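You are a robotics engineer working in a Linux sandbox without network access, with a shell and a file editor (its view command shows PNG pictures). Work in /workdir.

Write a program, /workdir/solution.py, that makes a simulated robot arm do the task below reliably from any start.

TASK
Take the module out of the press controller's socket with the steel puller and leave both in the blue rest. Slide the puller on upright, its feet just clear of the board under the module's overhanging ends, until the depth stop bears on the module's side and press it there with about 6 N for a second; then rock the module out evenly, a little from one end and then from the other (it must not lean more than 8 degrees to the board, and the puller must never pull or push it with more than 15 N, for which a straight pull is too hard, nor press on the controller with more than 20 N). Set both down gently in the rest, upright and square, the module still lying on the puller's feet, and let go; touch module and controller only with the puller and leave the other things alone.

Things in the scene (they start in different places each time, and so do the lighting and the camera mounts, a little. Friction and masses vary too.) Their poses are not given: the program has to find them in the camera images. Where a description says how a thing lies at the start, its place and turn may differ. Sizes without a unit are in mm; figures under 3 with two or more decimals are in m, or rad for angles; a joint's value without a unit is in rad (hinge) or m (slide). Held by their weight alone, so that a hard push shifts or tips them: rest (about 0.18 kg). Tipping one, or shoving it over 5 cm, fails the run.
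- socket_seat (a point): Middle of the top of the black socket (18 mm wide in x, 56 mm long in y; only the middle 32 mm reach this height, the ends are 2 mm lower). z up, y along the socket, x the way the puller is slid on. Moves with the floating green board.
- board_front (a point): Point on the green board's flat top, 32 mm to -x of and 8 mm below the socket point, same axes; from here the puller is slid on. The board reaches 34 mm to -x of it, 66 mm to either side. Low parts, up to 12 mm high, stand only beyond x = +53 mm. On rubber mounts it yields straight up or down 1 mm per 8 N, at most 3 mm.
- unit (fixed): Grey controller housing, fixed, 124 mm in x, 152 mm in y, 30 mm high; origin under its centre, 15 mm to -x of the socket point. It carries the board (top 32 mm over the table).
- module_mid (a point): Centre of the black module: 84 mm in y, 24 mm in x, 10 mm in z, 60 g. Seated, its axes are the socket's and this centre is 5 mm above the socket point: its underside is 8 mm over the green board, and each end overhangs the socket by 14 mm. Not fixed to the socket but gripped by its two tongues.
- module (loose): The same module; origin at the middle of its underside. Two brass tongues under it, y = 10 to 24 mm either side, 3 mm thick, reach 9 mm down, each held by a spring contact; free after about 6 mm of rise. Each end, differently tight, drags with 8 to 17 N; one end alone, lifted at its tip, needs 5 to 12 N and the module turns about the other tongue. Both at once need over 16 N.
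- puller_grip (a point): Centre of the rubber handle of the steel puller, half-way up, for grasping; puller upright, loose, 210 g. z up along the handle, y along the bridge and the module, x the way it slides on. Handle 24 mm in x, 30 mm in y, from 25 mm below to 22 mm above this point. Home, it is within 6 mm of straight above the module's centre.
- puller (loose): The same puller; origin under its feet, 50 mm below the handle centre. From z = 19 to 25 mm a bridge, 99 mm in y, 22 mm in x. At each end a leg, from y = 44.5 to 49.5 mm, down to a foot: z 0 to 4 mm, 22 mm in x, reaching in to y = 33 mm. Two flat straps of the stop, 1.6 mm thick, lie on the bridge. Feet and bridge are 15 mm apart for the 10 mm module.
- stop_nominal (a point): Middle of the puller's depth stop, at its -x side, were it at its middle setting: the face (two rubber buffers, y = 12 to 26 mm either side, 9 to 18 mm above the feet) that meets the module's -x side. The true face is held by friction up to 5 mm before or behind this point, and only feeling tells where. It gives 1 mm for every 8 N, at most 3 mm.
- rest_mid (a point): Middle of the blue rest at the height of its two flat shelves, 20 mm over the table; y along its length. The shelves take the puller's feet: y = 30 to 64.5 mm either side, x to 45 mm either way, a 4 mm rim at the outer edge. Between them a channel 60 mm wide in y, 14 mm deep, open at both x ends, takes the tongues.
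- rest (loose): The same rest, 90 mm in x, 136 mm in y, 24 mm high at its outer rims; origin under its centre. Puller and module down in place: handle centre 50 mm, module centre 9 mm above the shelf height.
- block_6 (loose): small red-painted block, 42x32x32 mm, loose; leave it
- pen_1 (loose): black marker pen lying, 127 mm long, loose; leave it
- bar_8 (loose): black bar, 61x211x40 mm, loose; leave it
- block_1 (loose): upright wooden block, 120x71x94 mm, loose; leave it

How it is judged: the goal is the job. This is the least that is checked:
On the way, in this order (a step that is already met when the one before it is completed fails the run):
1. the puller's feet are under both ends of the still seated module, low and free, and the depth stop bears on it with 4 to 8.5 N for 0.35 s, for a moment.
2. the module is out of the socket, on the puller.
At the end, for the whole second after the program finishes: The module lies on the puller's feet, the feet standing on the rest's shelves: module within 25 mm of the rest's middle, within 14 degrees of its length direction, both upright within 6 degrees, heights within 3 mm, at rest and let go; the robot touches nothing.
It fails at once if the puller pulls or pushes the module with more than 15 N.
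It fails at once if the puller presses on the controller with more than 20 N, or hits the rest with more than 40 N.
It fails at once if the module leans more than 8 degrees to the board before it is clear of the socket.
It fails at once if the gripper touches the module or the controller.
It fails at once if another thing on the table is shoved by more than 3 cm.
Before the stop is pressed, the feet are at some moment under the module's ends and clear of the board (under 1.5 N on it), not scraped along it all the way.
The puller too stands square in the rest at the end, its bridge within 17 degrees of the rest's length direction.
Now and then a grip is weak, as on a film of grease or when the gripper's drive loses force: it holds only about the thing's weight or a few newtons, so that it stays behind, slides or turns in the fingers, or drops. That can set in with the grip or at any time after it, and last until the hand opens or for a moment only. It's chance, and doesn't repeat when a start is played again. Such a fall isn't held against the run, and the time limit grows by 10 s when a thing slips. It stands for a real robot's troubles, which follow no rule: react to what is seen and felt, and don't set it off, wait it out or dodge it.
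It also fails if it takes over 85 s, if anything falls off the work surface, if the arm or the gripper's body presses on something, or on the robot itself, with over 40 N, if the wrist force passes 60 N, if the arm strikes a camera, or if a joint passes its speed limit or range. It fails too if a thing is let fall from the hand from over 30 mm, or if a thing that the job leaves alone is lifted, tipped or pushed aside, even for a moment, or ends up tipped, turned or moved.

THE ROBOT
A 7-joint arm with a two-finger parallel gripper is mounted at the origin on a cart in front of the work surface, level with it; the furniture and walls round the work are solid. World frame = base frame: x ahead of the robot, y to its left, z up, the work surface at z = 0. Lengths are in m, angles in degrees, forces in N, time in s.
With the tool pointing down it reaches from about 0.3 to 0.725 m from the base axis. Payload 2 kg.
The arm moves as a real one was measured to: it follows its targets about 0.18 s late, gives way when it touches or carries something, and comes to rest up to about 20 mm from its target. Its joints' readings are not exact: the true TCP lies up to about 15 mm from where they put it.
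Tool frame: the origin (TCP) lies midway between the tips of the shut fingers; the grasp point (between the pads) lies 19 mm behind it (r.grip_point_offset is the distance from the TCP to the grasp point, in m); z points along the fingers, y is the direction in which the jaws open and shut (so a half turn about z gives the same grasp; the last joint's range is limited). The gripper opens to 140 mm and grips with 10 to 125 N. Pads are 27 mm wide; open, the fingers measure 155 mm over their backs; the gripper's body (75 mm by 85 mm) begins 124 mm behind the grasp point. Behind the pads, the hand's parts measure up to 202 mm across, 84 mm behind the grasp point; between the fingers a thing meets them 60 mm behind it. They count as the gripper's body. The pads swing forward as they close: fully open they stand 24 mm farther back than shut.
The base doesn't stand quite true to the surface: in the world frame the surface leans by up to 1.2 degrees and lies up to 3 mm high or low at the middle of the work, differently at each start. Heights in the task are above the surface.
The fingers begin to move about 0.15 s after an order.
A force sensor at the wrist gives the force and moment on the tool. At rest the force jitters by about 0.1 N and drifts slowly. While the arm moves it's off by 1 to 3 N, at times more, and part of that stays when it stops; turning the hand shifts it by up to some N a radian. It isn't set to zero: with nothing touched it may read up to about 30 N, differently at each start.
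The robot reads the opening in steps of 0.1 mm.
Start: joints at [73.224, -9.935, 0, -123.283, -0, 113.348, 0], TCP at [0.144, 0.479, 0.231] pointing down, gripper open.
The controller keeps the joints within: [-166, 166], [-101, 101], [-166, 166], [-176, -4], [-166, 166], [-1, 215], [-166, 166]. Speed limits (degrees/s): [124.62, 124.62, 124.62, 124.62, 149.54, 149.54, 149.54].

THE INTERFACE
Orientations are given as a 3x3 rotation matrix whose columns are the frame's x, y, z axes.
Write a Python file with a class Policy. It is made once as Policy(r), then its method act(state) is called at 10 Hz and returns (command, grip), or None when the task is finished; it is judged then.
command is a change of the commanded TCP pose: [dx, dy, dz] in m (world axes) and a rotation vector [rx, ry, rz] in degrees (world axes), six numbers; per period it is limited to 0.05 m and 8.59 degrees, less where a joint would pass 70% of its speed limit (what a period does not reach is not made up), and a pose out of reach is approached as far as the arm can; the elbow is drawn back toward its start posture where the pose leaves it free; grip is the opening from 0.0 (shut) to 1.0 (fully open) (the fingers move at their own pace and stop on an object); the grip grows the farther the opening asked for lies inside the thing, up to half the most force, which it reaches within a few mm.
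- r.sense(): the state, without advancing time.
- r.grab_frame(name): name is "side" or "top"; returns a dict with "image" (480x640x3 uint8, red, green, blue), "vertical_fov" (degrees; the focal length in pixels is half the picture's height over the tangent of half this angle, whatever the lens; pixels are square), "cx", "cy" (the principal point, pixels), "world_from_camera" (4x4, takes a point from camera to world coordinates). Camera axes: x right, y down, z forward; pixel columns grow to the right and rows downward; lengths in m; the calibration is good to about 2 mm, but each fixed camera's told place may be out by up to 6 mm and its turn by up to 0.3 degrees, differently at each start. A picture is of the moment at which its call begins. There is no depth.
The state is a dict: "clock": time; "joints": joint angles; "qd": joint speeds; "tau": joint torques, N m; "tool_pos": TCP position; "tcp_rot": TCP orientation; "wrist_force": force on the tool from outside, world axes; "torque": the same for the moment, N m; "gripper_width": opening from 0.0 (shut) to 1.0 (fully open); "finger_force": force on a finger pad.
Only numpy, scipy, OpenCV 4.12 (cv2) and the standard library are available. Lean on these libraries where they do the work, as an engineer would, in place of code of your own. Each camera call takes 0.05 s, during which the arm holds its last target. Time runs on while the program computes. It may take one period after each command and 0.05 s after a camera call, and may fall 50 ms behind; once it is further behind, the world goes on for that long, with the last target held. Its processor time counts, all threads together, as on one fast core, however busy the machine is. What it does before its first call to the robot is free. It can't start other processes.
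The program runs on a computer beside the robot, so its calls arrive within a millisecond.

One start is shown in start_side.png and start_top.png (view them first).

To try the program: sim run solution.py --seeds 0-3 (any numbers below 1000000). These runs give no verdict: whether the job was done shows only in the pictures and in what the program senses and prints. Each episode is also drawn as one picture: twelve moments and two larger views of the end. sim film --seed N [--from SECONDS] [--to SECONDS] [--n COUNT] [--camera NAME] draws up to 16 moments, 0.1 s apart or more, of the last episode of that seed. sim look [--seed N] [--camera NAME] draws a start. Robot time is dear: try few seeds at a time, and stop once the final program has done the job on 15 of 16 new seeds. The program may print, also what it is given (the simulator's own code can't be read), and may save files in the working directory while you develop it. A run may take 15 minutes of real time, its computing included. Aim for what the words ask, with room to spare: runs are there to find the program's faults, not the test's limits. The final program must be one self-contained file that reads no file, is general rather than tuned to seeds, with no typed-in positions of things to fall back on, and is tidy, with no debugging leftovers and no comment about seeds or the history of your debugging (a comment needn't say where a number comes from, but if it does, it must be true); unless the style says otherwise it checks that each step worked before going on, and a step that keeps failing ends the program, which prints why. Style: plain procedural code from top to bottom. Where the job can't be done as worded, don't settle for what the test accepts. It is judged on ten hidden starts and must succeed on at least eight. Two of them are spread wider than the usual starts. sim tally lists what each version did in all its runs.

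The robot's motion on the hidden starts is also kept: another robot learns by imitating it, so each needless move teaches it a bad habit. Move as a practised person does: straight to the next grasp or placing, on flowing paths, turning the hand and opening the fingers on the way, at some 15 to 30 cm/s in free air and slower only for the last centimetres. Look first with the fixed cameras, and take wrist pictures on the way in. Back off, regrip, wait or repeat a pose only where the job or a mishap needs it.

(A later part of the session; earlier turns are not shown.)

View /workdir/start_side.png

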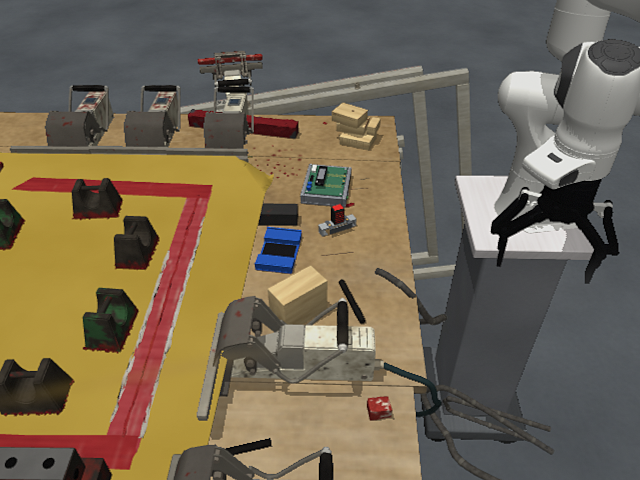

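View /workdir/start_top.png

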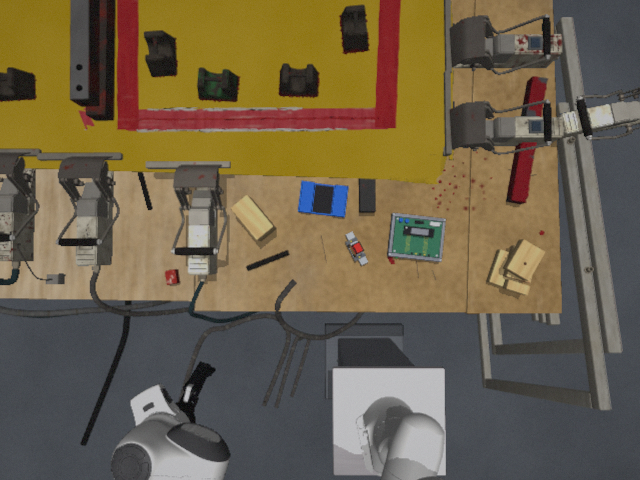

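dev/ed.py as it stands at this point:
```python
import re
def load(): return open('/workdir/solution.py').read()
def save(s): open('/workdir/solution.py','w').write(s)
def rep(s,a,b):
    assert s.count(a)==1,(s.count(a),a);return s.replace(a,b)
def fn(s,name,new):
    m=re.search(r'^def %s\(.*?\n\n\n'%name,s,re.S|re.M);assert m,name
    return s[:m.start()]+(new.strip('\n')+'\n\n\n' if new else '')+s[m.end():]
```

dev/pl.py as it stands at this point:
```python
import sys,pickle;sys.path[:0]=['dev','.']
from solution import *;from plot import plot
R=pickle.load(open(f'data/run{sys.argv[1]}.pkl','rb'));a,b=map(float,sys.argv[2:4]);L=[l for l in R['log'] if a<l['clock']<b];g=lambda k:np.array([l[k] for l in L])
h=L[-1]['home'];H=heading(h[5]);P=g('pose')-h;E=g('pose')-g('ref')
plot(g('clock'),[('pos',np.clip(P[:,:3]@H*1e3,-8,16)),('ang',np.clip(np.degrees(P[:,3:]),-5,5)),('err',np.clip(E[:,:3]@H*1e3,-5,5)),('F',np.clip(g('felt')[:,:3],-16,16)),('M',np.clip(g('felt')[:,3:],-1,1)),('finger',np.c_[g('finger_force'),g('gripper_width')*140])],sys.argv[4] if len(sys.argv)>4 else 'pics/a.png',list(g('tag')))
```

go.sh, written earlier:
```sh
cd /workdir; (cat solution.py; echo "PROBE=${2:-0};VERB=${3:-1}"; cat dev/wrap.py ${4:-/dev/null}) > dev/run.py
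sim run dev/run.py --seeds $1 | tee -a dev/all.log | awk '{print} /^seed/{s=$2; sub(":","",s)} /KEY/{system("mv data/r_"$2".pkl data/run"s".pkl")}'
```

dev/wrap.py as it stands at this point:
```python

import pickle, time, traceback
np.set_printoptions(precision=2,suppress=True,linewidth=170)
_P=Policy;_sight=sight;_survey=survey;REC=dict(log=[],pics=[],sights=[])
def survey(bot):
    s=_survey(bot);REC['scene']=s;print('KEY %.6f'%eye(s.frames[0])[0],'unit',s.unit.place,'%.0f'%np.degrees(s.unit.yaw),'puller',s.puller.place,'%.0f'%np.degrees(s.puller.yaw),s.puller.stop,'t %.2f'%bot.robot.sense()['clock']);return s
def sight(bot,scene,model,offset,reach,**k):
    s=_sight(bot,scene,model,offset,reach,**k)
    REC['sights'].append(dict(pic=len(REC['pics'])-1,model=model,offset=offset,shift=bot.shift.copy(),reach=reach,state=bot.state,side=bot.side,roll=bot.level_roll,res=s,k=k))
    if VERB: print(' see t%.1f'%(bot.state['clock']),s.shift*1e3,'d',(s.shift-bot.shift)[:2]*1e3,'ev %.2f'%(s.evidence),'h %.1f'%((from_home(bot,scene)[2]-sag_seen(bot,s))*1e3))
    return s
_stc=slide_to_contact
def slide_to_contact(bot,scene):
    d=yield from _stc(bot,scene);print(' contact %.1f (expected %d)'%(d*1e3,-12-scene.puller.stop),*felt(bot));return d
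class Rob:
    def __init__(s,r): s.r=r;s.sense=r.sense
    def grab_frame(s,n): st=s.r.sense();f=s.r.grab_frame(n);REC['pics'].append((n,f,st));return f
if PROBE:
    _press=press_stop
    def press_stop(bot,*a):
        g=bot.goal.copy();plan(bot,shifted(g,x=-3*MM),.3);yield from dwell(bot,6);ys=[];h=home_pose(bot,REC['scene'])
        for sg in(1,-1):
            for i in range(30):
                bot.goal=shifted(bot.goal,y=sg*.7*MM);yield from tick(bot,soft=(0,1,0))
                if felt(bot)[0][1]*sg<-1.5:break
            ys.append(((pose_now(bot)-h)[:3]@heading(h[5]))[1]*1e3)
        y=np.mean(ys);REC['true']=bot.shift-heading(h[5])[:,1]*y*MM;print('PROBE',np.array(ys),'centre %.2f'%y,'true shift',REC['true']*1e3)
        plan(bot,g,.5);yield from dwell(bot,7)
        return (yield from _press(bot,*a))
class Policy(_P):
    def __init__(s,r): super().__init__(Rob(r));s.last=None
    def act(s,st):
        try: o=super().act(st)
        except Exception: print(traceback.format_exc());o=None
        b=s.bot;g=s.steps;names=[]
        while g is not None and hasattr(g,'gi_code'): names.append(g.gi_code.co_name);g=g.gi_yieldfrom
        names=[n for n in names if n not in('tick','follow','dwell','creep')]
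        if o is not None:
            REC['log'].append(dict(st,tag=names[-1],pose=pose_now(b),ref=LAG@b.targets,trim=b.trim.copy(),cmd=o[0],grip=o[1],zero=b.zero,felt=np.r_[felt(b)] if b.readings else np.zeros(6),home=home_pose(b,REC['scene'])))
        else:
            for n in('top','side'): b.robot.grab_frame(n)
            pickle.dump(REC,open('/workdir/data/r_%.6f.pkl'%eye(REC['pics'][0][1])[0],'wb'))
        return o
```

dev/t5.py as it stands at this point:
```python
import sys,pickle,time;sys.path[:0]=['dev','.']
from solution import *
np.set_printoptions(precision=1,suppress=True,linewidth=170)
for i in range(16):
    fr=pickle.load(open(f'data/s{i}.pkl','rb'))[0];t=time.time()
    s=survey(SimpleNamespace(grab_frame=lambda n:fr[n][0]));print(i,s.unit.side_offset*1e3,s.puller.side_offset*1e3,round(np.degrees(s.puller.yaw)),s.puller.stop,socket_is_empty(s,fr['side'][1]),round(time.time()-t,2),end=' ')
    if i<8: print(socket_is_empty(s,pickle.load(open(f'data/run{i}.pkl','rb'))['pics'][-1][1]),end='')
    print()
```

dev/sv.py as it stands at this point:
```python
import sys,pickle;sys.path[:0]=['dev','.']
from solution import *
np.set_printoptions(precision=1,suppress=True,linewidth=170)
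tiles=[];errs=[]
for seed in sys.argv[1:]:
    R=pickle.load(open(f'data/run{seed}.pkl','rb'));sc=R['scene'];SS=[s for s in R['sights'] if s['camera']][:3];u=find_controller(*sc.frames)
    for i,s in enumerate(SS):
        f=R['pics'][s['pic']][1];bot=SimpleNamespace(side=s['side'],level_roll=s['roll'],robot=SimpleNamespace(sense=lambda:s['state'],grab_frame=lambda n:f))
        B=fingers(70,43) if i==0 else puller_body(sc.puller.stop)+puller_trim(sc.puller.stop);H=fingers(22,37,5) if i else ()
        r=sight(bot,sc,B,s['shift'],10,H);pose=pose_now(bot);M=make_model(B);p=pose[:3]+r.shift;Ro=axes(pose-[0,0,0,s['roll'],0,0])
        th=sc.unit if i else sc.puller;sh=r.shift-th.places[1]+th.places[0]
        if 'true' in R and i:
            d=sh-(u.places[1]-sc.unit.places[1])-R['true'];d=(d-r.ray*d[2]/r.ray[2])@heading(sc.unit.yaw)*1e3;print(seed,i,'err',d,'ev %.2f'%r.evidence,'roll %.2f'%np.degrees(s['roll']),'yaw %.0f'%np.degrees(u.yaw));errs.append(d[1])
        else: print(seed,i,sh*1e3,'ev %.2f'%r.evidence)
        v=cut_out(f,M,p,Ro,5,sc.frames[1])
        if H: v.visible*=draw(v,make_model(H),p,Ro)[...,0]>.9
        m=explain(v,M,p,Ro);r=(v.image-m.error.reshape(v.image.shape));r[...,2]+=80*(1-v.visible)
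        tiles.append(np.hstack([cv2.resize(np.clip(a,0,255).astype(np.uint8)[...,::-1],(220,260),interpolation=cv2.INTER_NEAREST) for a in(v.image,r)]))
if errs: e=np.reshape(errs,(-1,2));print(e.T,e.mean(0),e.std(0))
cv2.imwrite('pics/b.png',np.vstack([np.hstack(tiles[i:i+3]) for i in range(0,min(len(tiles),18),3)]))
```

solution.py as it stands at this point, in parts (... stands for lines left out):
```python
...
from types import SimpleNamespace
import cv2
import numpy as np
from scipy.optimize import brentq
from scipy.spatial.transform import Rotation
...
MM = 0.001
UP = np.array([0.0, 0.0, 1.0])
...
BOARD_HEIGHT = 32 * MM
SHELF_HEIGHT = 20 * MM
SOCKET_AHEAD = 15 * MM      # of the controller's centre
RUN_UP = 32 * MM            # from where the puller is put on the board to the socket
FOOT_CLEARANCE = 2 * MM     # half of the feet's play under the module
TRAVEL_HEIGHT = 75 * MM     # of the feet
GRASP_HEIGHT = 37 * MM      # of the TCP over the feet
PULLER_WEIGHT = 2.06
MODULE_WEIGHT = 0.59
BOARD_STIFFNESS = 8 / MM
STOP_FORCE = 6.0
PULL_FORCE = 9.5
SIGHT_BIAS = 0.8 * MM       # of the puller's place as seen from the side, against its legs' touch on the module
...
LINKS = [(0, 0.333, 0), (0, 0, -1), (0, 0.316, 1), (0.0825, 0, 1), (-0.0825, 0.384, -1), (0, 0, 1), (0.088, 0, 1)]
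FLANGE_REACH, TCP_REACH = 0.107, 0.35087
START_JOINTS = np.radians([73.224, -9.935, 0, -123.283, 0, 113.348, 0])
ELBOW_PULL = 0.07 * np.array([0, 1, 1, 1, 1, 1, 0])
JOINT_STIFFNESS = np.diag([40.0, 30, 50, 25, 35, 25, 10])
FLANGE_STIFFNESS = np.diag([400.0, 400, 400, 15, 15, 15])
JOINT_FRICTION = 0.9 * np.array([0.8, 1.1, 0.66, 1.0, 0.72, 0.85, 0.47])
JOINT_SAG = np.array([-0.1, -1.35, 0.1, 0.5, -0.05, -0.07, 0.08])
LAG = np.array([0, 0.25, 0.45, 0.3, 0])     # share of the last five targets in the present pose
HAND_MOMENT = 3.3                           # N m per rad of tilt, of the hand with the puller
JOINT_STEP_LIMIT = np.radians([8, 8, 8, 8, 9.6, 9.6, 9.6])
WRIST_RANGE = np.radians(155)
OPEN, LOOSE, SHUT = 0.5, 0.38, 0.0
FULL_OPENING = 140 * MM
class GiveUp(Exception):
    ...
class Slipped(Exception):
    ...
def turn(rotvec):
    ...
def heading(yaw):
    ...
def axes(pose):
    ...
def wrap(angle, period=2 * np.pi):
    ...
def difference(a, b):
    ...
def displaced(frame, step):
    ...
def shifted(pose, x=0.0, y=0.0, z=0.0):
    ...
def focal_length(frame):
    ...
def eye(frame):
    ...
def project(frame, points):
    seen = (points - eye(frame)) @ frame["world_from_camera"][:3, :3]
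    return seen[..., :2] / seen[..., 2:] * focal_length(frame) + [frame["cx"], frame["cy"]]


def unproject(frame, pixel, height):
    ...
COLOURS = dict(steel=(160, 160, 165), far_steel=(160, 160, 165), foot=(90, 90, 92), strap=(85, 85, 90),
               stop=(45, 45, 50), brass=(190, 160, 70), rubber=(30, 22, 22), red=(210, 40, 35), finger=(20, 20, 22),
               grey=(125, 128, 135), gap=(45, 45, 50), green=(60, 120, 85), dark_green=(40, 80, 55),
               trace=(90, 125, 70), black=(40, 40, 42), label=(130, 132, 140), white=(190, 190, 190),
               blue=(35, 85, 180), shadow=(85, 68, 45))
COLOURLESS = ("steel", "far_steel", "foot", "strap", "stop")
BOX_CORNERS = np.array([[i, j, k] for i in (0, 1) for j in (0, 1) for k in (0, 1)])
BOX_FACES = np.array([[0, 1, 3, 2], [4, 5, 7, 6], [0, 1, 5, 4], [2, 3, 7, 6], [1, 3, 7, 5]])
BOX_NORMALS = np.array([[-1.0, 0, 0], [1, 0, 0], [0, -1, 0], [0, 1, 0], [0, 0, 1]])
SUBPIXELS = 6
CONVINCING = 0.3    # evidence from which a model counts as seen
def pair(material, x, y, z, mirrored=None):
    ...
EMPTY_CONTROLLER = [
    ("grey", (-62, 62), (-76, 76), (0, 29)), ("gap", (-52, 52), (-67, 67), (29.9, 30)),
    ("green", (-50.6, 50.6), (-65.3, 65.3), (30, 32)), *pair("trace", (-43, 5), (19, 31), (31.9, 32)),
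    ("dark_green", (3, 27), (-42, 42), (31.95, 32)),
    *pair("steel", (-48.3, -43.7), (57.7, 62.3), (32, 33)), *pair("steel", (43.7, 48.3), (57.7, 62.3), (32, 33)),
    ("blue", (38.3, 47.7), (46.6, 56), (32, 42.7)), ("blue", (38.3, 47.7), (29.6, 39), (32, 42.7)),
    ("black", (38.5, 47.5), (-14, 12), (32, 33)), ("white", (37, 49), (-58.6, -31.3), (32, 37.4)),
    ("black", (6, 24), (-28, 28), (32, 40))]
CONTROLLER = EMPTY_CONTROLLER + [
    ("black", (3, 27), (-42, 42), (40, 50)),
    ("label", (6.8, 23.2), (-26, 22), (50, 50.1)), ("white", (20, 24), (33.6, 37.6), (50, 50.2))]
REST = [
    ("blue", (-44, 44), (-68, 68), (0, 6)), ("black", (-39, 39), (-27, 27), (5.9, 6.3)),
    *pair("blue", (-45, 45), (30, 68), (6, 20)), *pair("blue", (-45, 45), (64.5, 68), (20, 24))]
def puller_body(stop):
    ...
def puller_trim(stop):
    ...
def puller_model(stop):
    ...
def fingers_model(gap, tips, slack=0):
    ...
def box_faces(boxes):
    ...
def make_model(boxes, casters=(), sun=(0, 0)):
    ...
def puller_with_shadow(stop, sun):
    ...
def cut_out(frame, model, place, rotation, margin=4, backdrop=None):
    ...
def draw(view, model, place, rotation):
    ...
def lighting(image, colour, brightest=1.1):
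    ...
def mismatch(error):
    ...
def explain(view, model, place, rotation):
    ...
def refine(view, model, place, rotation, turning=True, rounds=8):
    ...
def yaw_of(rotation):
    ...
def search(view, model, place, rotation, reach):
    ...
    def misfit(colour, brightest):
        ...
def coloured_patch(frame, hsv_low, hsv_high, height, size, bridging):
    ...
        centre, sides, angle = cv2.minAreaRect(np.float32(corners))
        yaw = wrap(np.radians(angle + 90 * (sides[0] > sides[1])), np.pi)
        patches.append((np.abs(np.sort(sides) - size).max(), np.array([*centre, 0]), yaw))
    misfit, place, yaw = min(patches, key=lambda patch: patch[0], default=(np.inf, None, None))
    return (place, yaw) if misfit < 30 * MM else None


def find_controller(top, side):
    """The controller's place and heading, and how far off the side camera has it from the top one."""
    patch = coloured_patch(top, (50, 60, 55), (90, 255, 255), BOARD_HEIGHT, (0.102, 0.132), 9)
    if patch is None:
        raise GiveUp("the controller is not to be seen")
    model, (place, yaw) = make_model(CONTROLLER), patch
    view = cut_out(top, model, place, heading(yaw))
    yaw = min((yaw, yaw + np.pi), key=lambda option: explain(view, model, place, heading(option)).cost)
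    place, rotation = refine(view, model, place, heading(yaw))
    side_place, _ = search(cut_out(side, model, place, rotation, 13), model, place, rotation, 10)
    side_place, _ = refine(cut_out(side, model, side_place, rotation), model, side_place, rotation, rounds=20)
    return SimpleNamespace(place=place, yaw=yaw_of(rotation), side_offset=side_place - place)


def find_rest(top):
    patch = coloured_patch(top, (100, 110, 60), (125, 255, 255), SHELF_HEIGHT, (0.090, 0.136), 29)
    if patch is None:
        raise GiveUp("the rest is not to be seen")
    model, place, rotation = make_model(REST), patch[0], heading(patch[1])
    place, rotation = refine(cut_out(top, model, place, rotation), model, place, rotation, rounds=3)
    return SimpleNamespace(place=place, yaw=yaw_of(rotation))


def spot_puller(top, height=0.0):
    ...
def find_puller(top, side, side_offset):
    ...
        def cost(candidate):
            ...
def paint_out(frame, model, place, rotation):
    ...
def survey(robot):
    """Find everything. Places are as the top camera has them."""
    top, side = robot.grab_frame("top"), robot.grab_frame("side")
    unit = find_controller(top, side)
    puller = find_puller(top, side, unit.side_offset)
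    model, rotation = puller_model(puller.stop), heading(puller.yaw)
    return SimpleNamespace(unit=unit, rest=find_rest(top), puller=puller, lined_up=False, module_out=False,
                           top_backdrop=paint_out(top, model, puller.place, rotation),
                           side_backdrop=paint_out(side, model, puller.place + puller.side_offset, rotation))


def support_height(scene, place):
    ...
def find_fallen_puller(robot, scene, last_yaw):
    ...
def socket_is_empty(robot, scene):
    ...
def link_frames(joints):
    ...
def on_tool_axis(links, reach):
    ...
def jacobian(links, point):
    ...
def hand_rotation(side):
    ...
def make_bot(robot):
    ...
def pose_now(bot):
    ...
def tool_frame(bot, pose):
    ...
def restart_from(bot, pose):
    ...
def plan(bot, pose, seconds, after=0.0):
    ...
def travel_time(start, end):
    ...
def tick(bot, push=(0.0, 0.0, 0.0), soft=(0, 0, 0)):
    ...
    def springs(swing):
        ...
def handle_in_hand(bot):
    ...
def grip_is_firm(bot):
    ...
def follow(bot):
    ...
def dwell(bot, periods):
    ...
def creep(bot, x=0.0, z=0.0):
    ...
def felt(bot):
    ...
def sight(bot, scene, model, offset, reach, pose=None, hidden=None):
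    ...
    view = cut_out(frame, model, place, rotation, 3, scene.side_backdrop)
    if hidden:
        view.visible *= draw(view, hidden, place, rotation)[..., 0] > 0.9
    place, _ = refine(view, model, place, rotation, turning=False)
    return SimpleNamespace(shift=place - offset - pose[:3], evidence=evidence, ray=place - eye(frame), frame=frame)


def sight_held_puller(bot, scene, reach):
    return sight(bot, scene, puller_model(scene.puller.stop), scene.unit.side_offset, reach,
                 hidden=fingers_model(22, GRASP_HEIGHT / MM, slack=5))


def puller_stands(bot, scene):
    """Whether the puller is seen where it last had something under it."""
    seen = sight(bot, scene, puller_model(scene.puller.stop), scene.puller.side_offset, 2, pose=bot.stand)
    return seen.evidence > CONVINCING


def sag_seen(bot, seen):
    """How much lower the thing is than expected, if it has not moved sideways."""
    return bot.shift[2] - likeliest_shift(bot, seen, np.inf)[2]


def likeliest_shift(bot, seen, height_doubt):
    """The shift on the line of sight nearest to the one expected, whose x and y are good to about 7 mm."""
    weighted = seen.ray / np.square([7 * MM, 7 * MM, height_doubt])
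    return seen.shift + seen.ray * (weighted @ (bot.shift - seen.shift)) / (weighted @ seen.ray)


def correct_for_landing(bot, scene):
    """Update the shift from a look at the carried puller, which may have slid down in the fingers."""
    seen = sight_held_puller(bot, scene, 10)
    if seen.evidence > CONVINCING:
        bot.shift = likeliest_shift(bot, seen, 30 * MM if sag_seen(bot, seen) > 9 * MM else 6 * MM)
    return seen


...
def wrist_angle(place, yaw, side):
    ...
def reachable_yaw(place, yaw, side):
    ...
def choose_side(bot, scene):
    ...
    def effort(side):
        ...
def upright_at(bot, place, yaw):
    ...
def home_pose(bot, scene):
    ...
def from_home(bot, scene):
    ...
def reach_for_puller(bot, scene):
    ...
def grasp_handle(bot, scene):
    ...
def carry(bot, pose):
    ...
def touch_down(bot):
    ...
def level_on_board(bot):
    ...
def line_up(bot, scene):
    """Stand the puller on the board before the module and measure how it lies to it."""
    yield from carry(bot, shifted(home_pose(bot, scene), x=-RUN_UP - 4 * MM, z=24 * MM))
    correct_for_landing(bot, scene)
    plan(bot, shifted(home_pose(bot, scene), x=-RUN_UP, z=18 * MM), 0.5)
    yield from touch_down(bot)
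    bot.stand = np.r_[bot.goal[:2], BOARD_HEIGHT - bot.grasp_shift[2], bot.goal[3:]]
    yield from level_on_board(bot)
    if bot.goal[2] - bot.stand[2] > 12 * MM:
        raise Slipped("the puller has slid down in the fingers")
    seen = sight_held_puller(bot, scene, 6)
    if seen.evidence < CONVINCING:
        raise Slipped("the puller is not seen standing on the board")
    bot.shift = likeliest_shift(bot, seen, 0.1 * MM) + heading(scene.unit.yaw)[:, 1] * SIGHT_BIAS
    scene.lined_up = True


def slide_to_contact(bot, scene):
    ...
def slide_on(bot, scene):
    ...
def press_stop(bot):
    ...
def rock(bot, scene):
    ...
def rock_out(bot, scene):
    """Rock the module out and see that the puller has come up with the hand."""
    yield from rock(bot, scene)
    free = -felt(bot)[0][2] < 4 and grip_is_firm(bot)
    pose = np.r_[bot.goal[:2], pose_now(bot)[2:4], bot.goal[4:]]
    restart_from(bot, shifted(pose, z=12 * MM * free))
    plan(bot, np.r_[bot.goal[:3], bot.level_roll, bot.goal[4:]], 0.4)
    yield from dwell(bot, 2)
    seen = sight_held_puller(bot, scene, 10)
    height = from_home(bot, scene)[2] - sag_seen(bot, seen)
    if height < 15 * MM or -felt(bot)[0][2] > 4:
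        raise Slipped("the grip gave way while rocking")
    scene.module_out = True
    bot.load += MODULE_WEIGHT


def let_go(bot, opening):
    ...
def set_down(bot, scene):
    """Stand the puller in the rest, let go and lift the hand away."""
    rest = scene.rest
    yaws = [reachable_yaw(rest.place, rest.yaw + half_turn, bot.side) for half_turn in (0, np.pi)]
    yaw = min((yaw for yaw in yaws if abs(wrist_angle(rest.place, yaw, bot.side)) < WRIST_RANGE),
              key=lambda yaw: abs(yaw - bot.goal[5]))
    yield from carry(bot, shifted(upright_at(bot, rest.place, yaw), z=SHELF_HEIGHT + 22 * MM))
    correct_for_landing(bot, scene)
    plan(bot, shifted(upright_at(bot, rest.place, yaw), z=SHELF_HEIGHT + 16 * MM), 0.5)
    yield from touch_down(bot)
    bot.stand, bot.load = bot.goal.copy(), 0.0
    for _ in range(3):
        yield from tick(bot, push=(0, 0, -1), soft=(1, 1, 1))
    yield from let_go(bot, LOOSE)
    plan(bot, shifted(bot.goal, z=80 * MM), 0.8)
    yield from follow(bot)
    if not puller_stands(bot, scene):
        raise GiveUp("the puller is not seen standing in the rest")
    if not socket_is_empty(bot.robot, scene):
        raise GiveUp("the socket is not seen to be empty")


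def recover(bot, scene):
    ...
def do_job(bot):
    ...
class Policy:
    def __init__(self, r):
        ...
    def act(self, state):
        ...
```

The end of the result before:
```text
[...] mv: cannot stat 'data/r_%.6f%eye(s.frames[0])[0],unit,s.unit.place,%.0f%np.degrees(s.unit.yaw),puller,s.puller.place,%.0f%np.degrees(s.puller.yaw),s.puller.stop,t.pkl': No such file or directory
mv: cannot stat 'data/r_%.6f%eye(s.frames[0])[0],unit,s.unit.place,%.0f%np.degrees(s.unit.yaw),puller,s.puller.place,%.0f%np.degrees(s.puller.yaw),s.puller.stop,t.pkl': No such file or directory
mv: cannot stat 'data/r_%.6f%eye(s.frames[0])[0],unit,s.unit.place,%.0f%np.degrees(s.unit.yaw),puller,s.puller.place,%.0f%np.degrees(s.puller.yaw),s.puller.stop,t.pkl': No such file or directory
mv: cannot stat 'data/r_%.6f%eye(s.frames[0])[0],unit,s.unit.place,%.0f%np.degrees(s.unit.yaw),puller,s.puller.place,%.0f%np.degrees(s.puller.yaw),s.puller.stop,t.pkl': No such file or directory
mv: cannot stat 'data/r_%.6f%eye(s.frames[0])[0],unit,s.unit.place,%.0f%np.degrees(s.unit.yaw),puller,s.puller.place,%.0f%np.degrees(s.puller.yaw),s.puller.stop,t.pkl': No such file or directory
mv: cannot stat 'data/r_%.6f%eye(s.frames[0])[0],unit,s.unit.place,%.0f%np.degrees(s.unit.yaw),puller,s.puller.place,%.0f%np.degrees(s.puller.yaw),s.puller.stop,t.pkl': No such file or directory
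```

```bash
cd /workdir; rm -f data/r_*; sed -i "s/eye(s.frames\[0\])/eye(s.top_backdrop)/; s/'t %.2f'%bot.robot.sense()\['clock'\]/'rest',s.rest.place/" dev/wrap.py; bash dev/go.sh 2 1
```

```text
seed 2: ran (31.1 s, 0.35 s of it while the program computed)
  peaks (forces smoothed over 0.04 s; joint_speed as a share of its limit): {'wrist_N': 12.41, 'joint_speed': 0.48}
  printed:
    KEY 0.440443 unit [ 0.57 -0.16  0.  ] 14 puller [0.49 0.   0.  ] 160 -13 rest [0.5  0.24 0.  ]
     see t3.5 [-3.88  6.68  0.  ] d [-3.88  6.68] ev 0.68 h 26.1
     see t8.6 [-3.56 10.18 -1.41] d [-0.02  5.92] ev 0.80 h 19.7
     see t11.3 [-3.74 12.13  0.33] d [-0.31  5.53] ev 0.83 h -5.0
     contact 1.8 (expected 1) [-1.25 -0.03  0.3 ] [ 0.02 -0.05 -0.01]
    PROBE [ 2.37 -3.04] centre -0.33 true shift [-4.01 13.22  0.33]
     see t24.4 [-4.11 13.49  0.33] d [-0.18  0.59] ev 0.76 h 21.2
     see t27.4 [-8.32 -1.42  0.33] d [ -4.39 -14.33] ev 0.83 h 28.4
     see t29.6 [-7.46  9.38  6.41] d [0.85 4.63] ev 0.71 h 75.4
seed 2 drawn, picture: /workdir/pics/film_35_2.png
1 run
```

```bash
cd /workdir; python3 - <<'E'
import sys;sys.path.insert(0,'/workdir/dev')
from ed import *
s=load()
a=s.index("    side_place, _ = search(cut_out(side, model, place, rotation, 13)");b=s.index("def find_rest")
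s=s[:a]+"    return placed_thing(side, model, place, rotation)\n\n\n"+s[b:]
s=rep(s,'''def find_controller(top, side):
    """The controller's place and heading, and how far off the side camera has it from the top one."""
''','''def placed_thing(side, model, place, rotation):
    """A thing's place and heading as seen from above, and how far off from there the side camera has it."""
    side_place, _ = search(cut_out(side, model, place, rotation, 13), model, place, rotation, 10)
    side_place, _ = refine(cut_out(side, model, side_place, rotation), model, side_place, rotation, rounds=20)
    return SimpleNamespace(place=place, yaw=yaw_of(rotation), side_offset=side_place - place)


def find_controller(top, side):
''')
s=rep(s,"def find_rest(top):","def find_rest(top, side):")
s=rep(s,"rest=find_rest(top)","rest=find_rest(top, side)")
s=rep(s,"return SimpleNamespace(place=place, yaw=yaw_of(rotation))\n","return placed_thing(side, model, place, rotation)\n")
s=fn(s,'sight_held_puller','''
def sight_held_puller(bot, scene, over, reach):
    return sight(bot, scene, puller_model(scene.puller.stop), over.side_offset, reach,
                 hidden=fingers_model(22, GRASP_HEIGHT / MM, slack=5))
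''')
s=fn(s,'puller_stands','''
def puller_stands(bot, scene):
    """Whether the puller is seen where it last had something under it."""
    nearest = min((scene.puller, scene.unit, scene.rest), key=lambda thing: np.linalg.norm(thing.place - bot.stand[:3]))
    seen = sight(bot, scene, puller_model(scene.puller.stop), nearest.side_offset, 2, pose=bot.stand)
    return seen.evidence > CONVINCING
''')
s=rep(s,"def correct_for_landing(bot, scene):","def correct_for_landing(bot, scene, over):")
s=rep(s,'''fingers."""
    seen = sight_held_puller(bot, scene, 10)''','''fingers."""
    seen = sight_held_puller(bot, scene, over, 10)''')
s=s.replace("sight_held_puller(bot, scene, 10)","sight_held_puller(bot, scene, scene.unit, 10)").replace("sight_held_puller(bot, scene, 6)","sight_held_puller(bot, scene, scene.unit, 6)")
s=rep(s,"correct_for_landing(bot, scene)\n    plan(bot, shifted(home","correct_for_landing(bot, scene, scene.unit)\n    plan(bot, shifted(home")
s=rep(s,"correct_for_landing(bot, scene)\n","correct_for_landing(bot, scene, rest)\n")
s=rep(s,"6 * MM)\n    return seen\n","6 * MM)\n")
save(s)
E
cat > dev/t5.py <<'E'
import sys,pickle,time;sys.path[:0]=['dev','.']
from solution import *
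np.set_printoptions(precision=1,suppress=True,linewidth=170)
for i in range(16):
    fr=pickle.load(open(f'data/s{i}.pkl','rb'))[0];t=time.time();r=SimpleNamespace(grab_frame=lambda n:fr[n][0])
    s=survey(r);print(i,s.unit.side_offset*1e3,s.rest.side_offset*1e3,socket_is_empty(r,s))
E
OMP_NUM_THREADS=1 python3 dev/t5.py && bash dev/go.sh 8-15 1
```

```text
0 [-5.5 14.4 -0. ] [-6.2  7.2  0. ] False
1 [ 2.  -9.6 -0. ] [ 2.8 -7.5  0. ] False
2 [ 3.6 22.4  0. ] [ 3.6 12.3  0. ] False
3 [-0.8  0.2  0. ] [ 0.3  2.1 -0. ] False
4 [7.  0.3 0. ] [ 9.2  1.1 -0. ] False
5 [ 3.4  9.4 -0. ] [1.7 1.6 0. ] False
6 [-2.9  5.9  0. ] [-0.1  4.8  0. ] False
7 [-0.9  5.4 -0. ] [0.2 0.4 0. ] False
8 [ -1.7 -13.3   0. ] [ -1.3 -11.   -0. ] False
9 [-2.8 13.7  0. ] [-3.2 16.7  0. ] False
10 [1.1 9.8 0. ] [0.3 8.4 0. ] False
11 [18.5 -1.6  0. ] [18.7  1.3  0. ] False
12 [ 3.4 -8.2  0. ] [ 0.9 -2.6  0. ] False
13 [-7.6 -1.7 -0. ] [-7.7 -2.2 -0. ] False
14 [ 6.7 -6.8  0. ] [ 7.6 -4.4  0. ] False
15 [-3.3  6.4 -0. ] [-3.7 13.2  0. ] False
seed 8: ran (31.05 s, 0.3 s of it while the program computed)
  peaks (forces smoothed over 0.04 s; joint_speed as a share of its limit): {'wrist_N': 11.95, 'joint_speed': 0.54}
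  printed:
    KEY 0.444224 unit [ 0.54 -0.16  0.  ] -5 puller [ 0.42 -0.1   0.  ] 163 -7 rest [0.51 0.07 0.  ]
     see t3.8 [-8.36 12.48 -0.  ] d [-8.36 12.48] ev 0.16 h 21.4
     see t9.2 [-9.21 -0.35 -2.83] d [-0.96 -7.68] ev 0.73 h 30.7
     see t12.3 [-9.08  3.1  -2.64] d [ 0.13 -1.45] ev 0.79 h 0.0
     contact -3.4 (expected -5) [-1.2   0.13  0.49] [-0.07  0.01 -0.02]
    PROBE [ 2.9  -2.55] centre 0.18 true shift [-9.02  3.72 -2.64]
     see t24.4 [-8.6   4.34 -2.64] d [0.4  0.45] ev 0.44 h 24.5
     see t26.7 [-12.67  -0.55  -2.64] d [-3.66 -4.44] ev 0.84 h 17.8
     see t29.6 [-11.11   1.37  -0.73] d [ 1.53 -0.52] ev 0.78 h 69.8
seed 9: ran (28.42 s, 0.38 s of it while the program computed)
  peaks (forces smoothed over 0.04 s; joint_speed as a share of its limit): {'wrist_N': 11.89, 'joint_speed': 0.26}
  printed:
    KEY 0.452024 unit [ 0.49 -0.05  0.  ] 11 puller [0.49 0.11 0.  ] 37 -9 rest [0.61 0.19 0.  ]
     see t3.3 [-1.83 -0.23 -0.  ] d [-1.83 -0.23] ev 0.57 h 29.9
     see t6.8 [0.11 6.79 0.67] d [2.4  6.73] ev 0.76 h 22.2
     see t9.4 [-0.95  5.02 -0.44] d [-0.9   2.24] ev 0.79 h -2.6
     contact -3.0 (expected -3) [-1.24 -0.24  0.55] [ 0.02  0.01 -0.01]
    PROBE [ 4.4  -1.05] centre 1.67 true shift [-0.78  4.16 -0.44]
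     see t21.5 [-0.13  6.46 -0.44] d [0.97 0.66] ev 0.64 h 22.5
     see t24.0 [-5.35 -2.48 -0.44] d [-4.25 -8.29] ev 0.55 h 15.4
     see t26.9 [-3.38  0.62  2.94] d [ 2.3  -0.61] ev 0.75 h 69.3
seed 10: ran (4.63 s, 0.28 s of it while the program computed)
  peaks (forces smoothed over 0.04 s; joint_speed as a share of its limit): {'wrist_N': 0.86, 'joint_speed': 0.29}
  printed:
    KEY 0.467348 unit [ 0.5  -0.16  0.  ] 4 puller [0.43 0.06 0.  ] -180 -9 rest [0.56 0.17 0.  ]
     see t3.2 [-8.16 12.41 -0.  ] d [-8.16 12.41] ev -0.01 h 21.2
    Giving up: the fingers are not to be seen over the puller
seed 11: ran (29.27 s, 0.32 s of it while the program computed)
  peaks (forces smoothed over 0.04 s; joint_speed as a share of its limit): {'wrist_N': 11.91, 'joint_speed': 0.45}
  printed:
    KEY 0.425994 unit [ 0.55 -0.11  0.  ] 16 puller [0.48 0.04 0.  ] 116 -9 rest [0.56 0.17 0.  ]
     see t3.4 [-17.     5.39   0.  ] d [-17.     5.39] ev 0.56 h 24.8
     see t7.6 [-17.06   8.63  -1.67] d [0.34 5.19] ev 0.59 h 21.8
     see t10.3 [-16.4    7.33  -3.27] d [0.5  1.93] ev 0.72 h -2.3
     contact -2.9 (expected -3) [-1.35  0.21  0.57] [-0.06  0.01 -0.01]
    PROBE [ 3.34 -2.1 ] centre 0.62 true shift [-16.45   7.51  -3.27]
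     see t22.6 [-16.78   9.09  -3.27] d [-0.17  0.99] ev 0.52 h 23.9
     see t25.0 [-21.46   1.67  -3.27] d [-4.85 -6.42] ev 0.63 h 17.4
     see t27.8 [-20.82   4.89  -0.72] d [0.92 0.23] ev 0.75 h 70.4
seed 12: ran (31.4 s, 0.35 s of it while the program computed)
  peaks (forces smoothed over 0.04 s; joint_speed as a share of its limit): {'wrist_N': 11.12, 'joint_speed': 0.54}
  printed:
    KEY 0.421917 unit [ 0.44 -0.08  0.  ] -13 puller [0.5  0.11 0.  ] -140 -9 rest [0.49 0.26 0.  ]
     see t3.4 [-9.52 12.2  -0.  ] d [-9.52 12.2 ] ev 0.73 h 16.3
     see t8.4 [-9.24 10.27 -3.89] d [0.88 3.55] ev 0.74 h 24.6
     see t12.3 [-8.89 12.72 -4.83] d [0.48 4.61] ev 0.77 h -4.3
     contact -3.8 (expected -3) [-1.34  0.11  0.8 ] [-0.04 -0.09  0.03]
    PROBE [ 2.86 -2.62] centre 0.12 true shift [-8.73 13.39 -4.83]
     see t24.3 [-7.74 14.39 -4.83] d [0.96 0.89] ev 0.72 h 21.8
     see t27.1 [-9.98  4.75 -4.83] d [-1.28 -8.76] ev 0.81 h 20.3
     see t29.9 [-9.62  9.56 -1.1 ] d [0.33 0.93] ev 0.78 h 69.3
seed 13: ran (31.33 s, 0.38 s of it while the program computed)
  peaks (forces smoothed over 0.04 s; joint_speed as a share of its limit): {'wrist_N': 11.35, 'joint_speed': 0.56}
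  printed:
    KEY 0.475437 unit [ 0.56 -0.15  0.  ] -10 puller [0.51 0.02 0.  ] -135 -7 rest [0.61 0.25 0.  ]
     see t3.7 [-4.27 10.15 -0.  ] d [-4.27 10.15] ev 0.79 h 18.4
     see t8.6 [-3.33  8.13 -3.4 ] d [1.78 2.7 ] ev 0.77 h 23.1
     see t12.0 [-3.89 11.94 -2.05] d [-0.58  5.48] ev 0.82 h -4.7
     contact -4.2 (expected -5) [-1.57 -0.17  0.26] [ 0.03 -0.12 -0.01]
    PROBE [ 2.66 -2.86] centre -0.10 true shift [-3.74 12.83 -2.05]
     see t24.2 [-3.27 14.29 -2.05] d [0.49 1.56] ev 0.71 h 21.9
     see t27.3 [-7.73  8.54 -2.05] d [-3.97 -4.19] ev 0.79 h 13.8
     see t29.8 [-7.8  10.24 -0.42] d [0.07 0.02] ev 0.84 h 73.0
seed 14: ran (34.08 s, 0.33 s of it while the program computed)
  peaks (forces smoothed over 0.04 s; joint_speed as a share of its limit): {'wrist_N': 11.6, 'joint_speed': 0.57}
  printed:
    KEY 0.422823 unit [ 0.54 -0.12  0.  ] 20 puller [0.45 0.01 0.  ] -157 -13 rest [0.54 0.13 0.  ]
     see t3.4 [-9.85 13.59 -0.  ] d [-9.85 13.59] ev 0.76 h 19.3
     see t9.3 [-8.29 15.89 -4.35] d [2.38 8.64] ev 0.76 h 18.3
     see t13.5 [-10.49  15.79  -6.77] d [-2.29  5.35] ev 0.82 h -4.6
     contact 0.7 (expected 1) [-1.14  0.1   0.18] [-0.06 -0.08 -0.  ]
    PROBE [ 2.75 -2.65] centre 0.05 true shift [-10.75  16.49  -6.77]
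     see t27.4 [-10.02  17.73  -6.77] d [0.74 1.2 ] ev 0.69 h 23.7
     see t29.7 [-12.42  11.55  -6.77] d [-1.66 -4.99] ev 0.81 h 17.5
     see t32.6 [-11.39  14.24  -4.66] d [1.11 0.09] ev 0.75 h 69.2
seed 15: ran (57.26 s, 0.46 s of it while the program computed)
  peaks (forces smoothed over 0.04 s; joint_speed as a share of its limit): {'wrist_N': 11.83, 'joint_speed': 0.49}
  printed:
    KEY 0.434310 unit [0.49 0.1  0.  ] -18 puller [ 0.46 -0.09  0.  ] 166 -9 rest [ 0.58 -0.21  0.  ]
     see t4.0 [-7.89  6.55  0.  ] d [-7.89  6.55] ev 0.69 h 24.0
     see t9.5 [-9.33 16.97 -1.92] d [-0.95 13.25] ev 0.72 h 13.8
     see t12.1 [-8.86 13.12 -3.39] d [1.  8.8] ev 0.74 h -8.6
    Gripping again: the grip gave way while sliding on
    Gripping again: the grip gave way while sliding on
     contact -2.5 (expected -3) [-1.73 -0.12  0.81] [ 0.05 -0.08 -0.02]
    PROBE [ 2.63 -2.81] centre -0.09 true shift [-8.8  13.7  -4.59]
     see t30.5 [-8.31 15.05 -4.59] d [0.52 1.44] ev 0.70 h 14.9
    Gripping again: the grip gave way while rocking
     contact 1.7 (expected -3) [-1.34 -0.37  0.77] [ 0.13 -0.12  0.02]
    PROBE [ 4.26 -9.59] centre -2.67 true shift [-8.66 16.69 -4.71]
     see t42.2 [-9.88 15.02 -4.71] d [-0.38  0.86] ev 0.63 h 14.1
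    Gripping again: the grip gave way while rocking
     contact 6.3 (expected -3) [-1.13  0.26  0.13] [0.03 0.06 0.07]
    PROBE [13.12 -0.95] centre 6.08 true shift [-12.68   8.33  -5.29]
     see t55.3 [-7.23 19.3  -5.29] d [3.53 5.2 ] ev 0.72 h 11.8
    Gripping again: the grip gave way while rocking
    Giving up: the puller keeps slipping
seed 8 drawn, picture: /workdir/pics/film_43_8.png
seed 9 drawn, picture: /workdir/pics/film_43_9.png
seed 10 drawn, picture: /workdir/pics/film_43_10.png
seed 11 drawn, picture: /workdir/pics/film_43_11.png
seed 12 drawn, picture: /workdir/pics/film_43_12.png
seed 13 drawn, picture: /workdir/pics/film_43_13.png
seed 14 drawn, picture: /workdir/pics/film_43_14.png
seed 15 drawn, picture: /workdir/pics/film_43_15.png
8 run
```

```bash
cd /workdir; python3 dev/pl.py 15 9 36; cat > dev/sv.py <<'E'
import sys,pickle;sys.path[:0]=['dev','.']
from solution import *
np.set_printoptions(precision=1,suppress=True,linewidth=170)
tiles=[]
for a in sys.argv[1:]:
    seed,i=a.split(':');R=pickle.load(open(f'data/run{seed}.pkl','rb'));sc=R['scene'];s=R['sights'][int(i)]
    f=R['pics'][s['pic']][1];bot=SimpleNamespace(side=s['side'],shift=s['shift'],level_roll=s['roll'],robot=SimpleNamespace(sense=lambda:s['state'],grab_frame=lambda n:f));M=s['model']
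    if i=='0': M=fingers_model(70,43)
    r=sight(bot,sc,M,s['offset'],s['reach'],**s['k']);pose=s['k'].get('pose',pose_now(bot));p=pose[:3]+r.shift+s['offset'];Ro=axes(pose-[0,0,0,s['roll'],0,0]);print(a,r.shift*1e3,s['res'].shift*1e3,'ev %.2f'%r.evidence)
    v=cut_out(f,M,p,Ro,10,sc.side_backdrop);m=explain(v,M,p,Ro);r=(v.image-m.error.reshape(v.image.shape))
    if i=='0':print(m.colours.ravel())
    tiles.append(np.hstack([cv2.resize(np.clip(a,0,255).astype(np.uint8)[...,::-1],(280,340),interpolation=cv2.INTER_NEAREST) for a in(v.image,r)]))
tiles+=[tiles[0]*0]*(-len(tiles)%3)
cv2.imwrite('pics/b.png',np.vstack([np.hstack(tiles[i:i+3]) for i in range(0,len(tiles),3)]))
E
python3 dev/sv.py 8:0 10:0 15:0 15:3 15:4 15:5 8:3 9:3 9:4
```

View /workdir/pics/a.png

View /workdir/pics/b.png

```text
8:0 [-8.4 12.5 -0. ] [-8.4 12.5 -0. ] ev 0.16
[14.  14.  15.4 35.  30.2 24.9 36.2 31.8 26.4 14.  14.  15.4 38.2 33.8 28.6]
10:0 [-8.2 12.4 -0. ] [-8.2 12.4 -0. ] ev -0.01
[20.7 17.9 17.9 14.  14.  15.4 44.9 39.2 31.6 14.  14.  15.4 43.2 37.5 31.1]
15:0 [-7.9  6.5  0. ] [-7.9  6.5  0. ] ev 0.69
[14.  14.  15.4  2.8  3.3  4.5  2.   2.9  4.9 14.  14.  15.4  3.7  4.7  6.7]
15:3 [-8.3 15.  -4.6] [-8.3 15.  -4.6] ev 0.70
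15:4 [-9.9 15.  -4.7] [-9.9 15.  -4.7] ev 0.63
15:5 [-7.2 19.3 -5.3] [-7.2 19.3 -5.3] ev 0.72
8:3 [-8.6  4.3 -2.6] [-8.6  4.3 -2.6] ev 0.44
9:3 [-0.1  6.5 -0.4] [-0.1  6.5 -0.4] ev 0.64
9:4 [-5.4 -2.5 -0.4] [-5.4 -2.5 -0.4] ev 0.55
```

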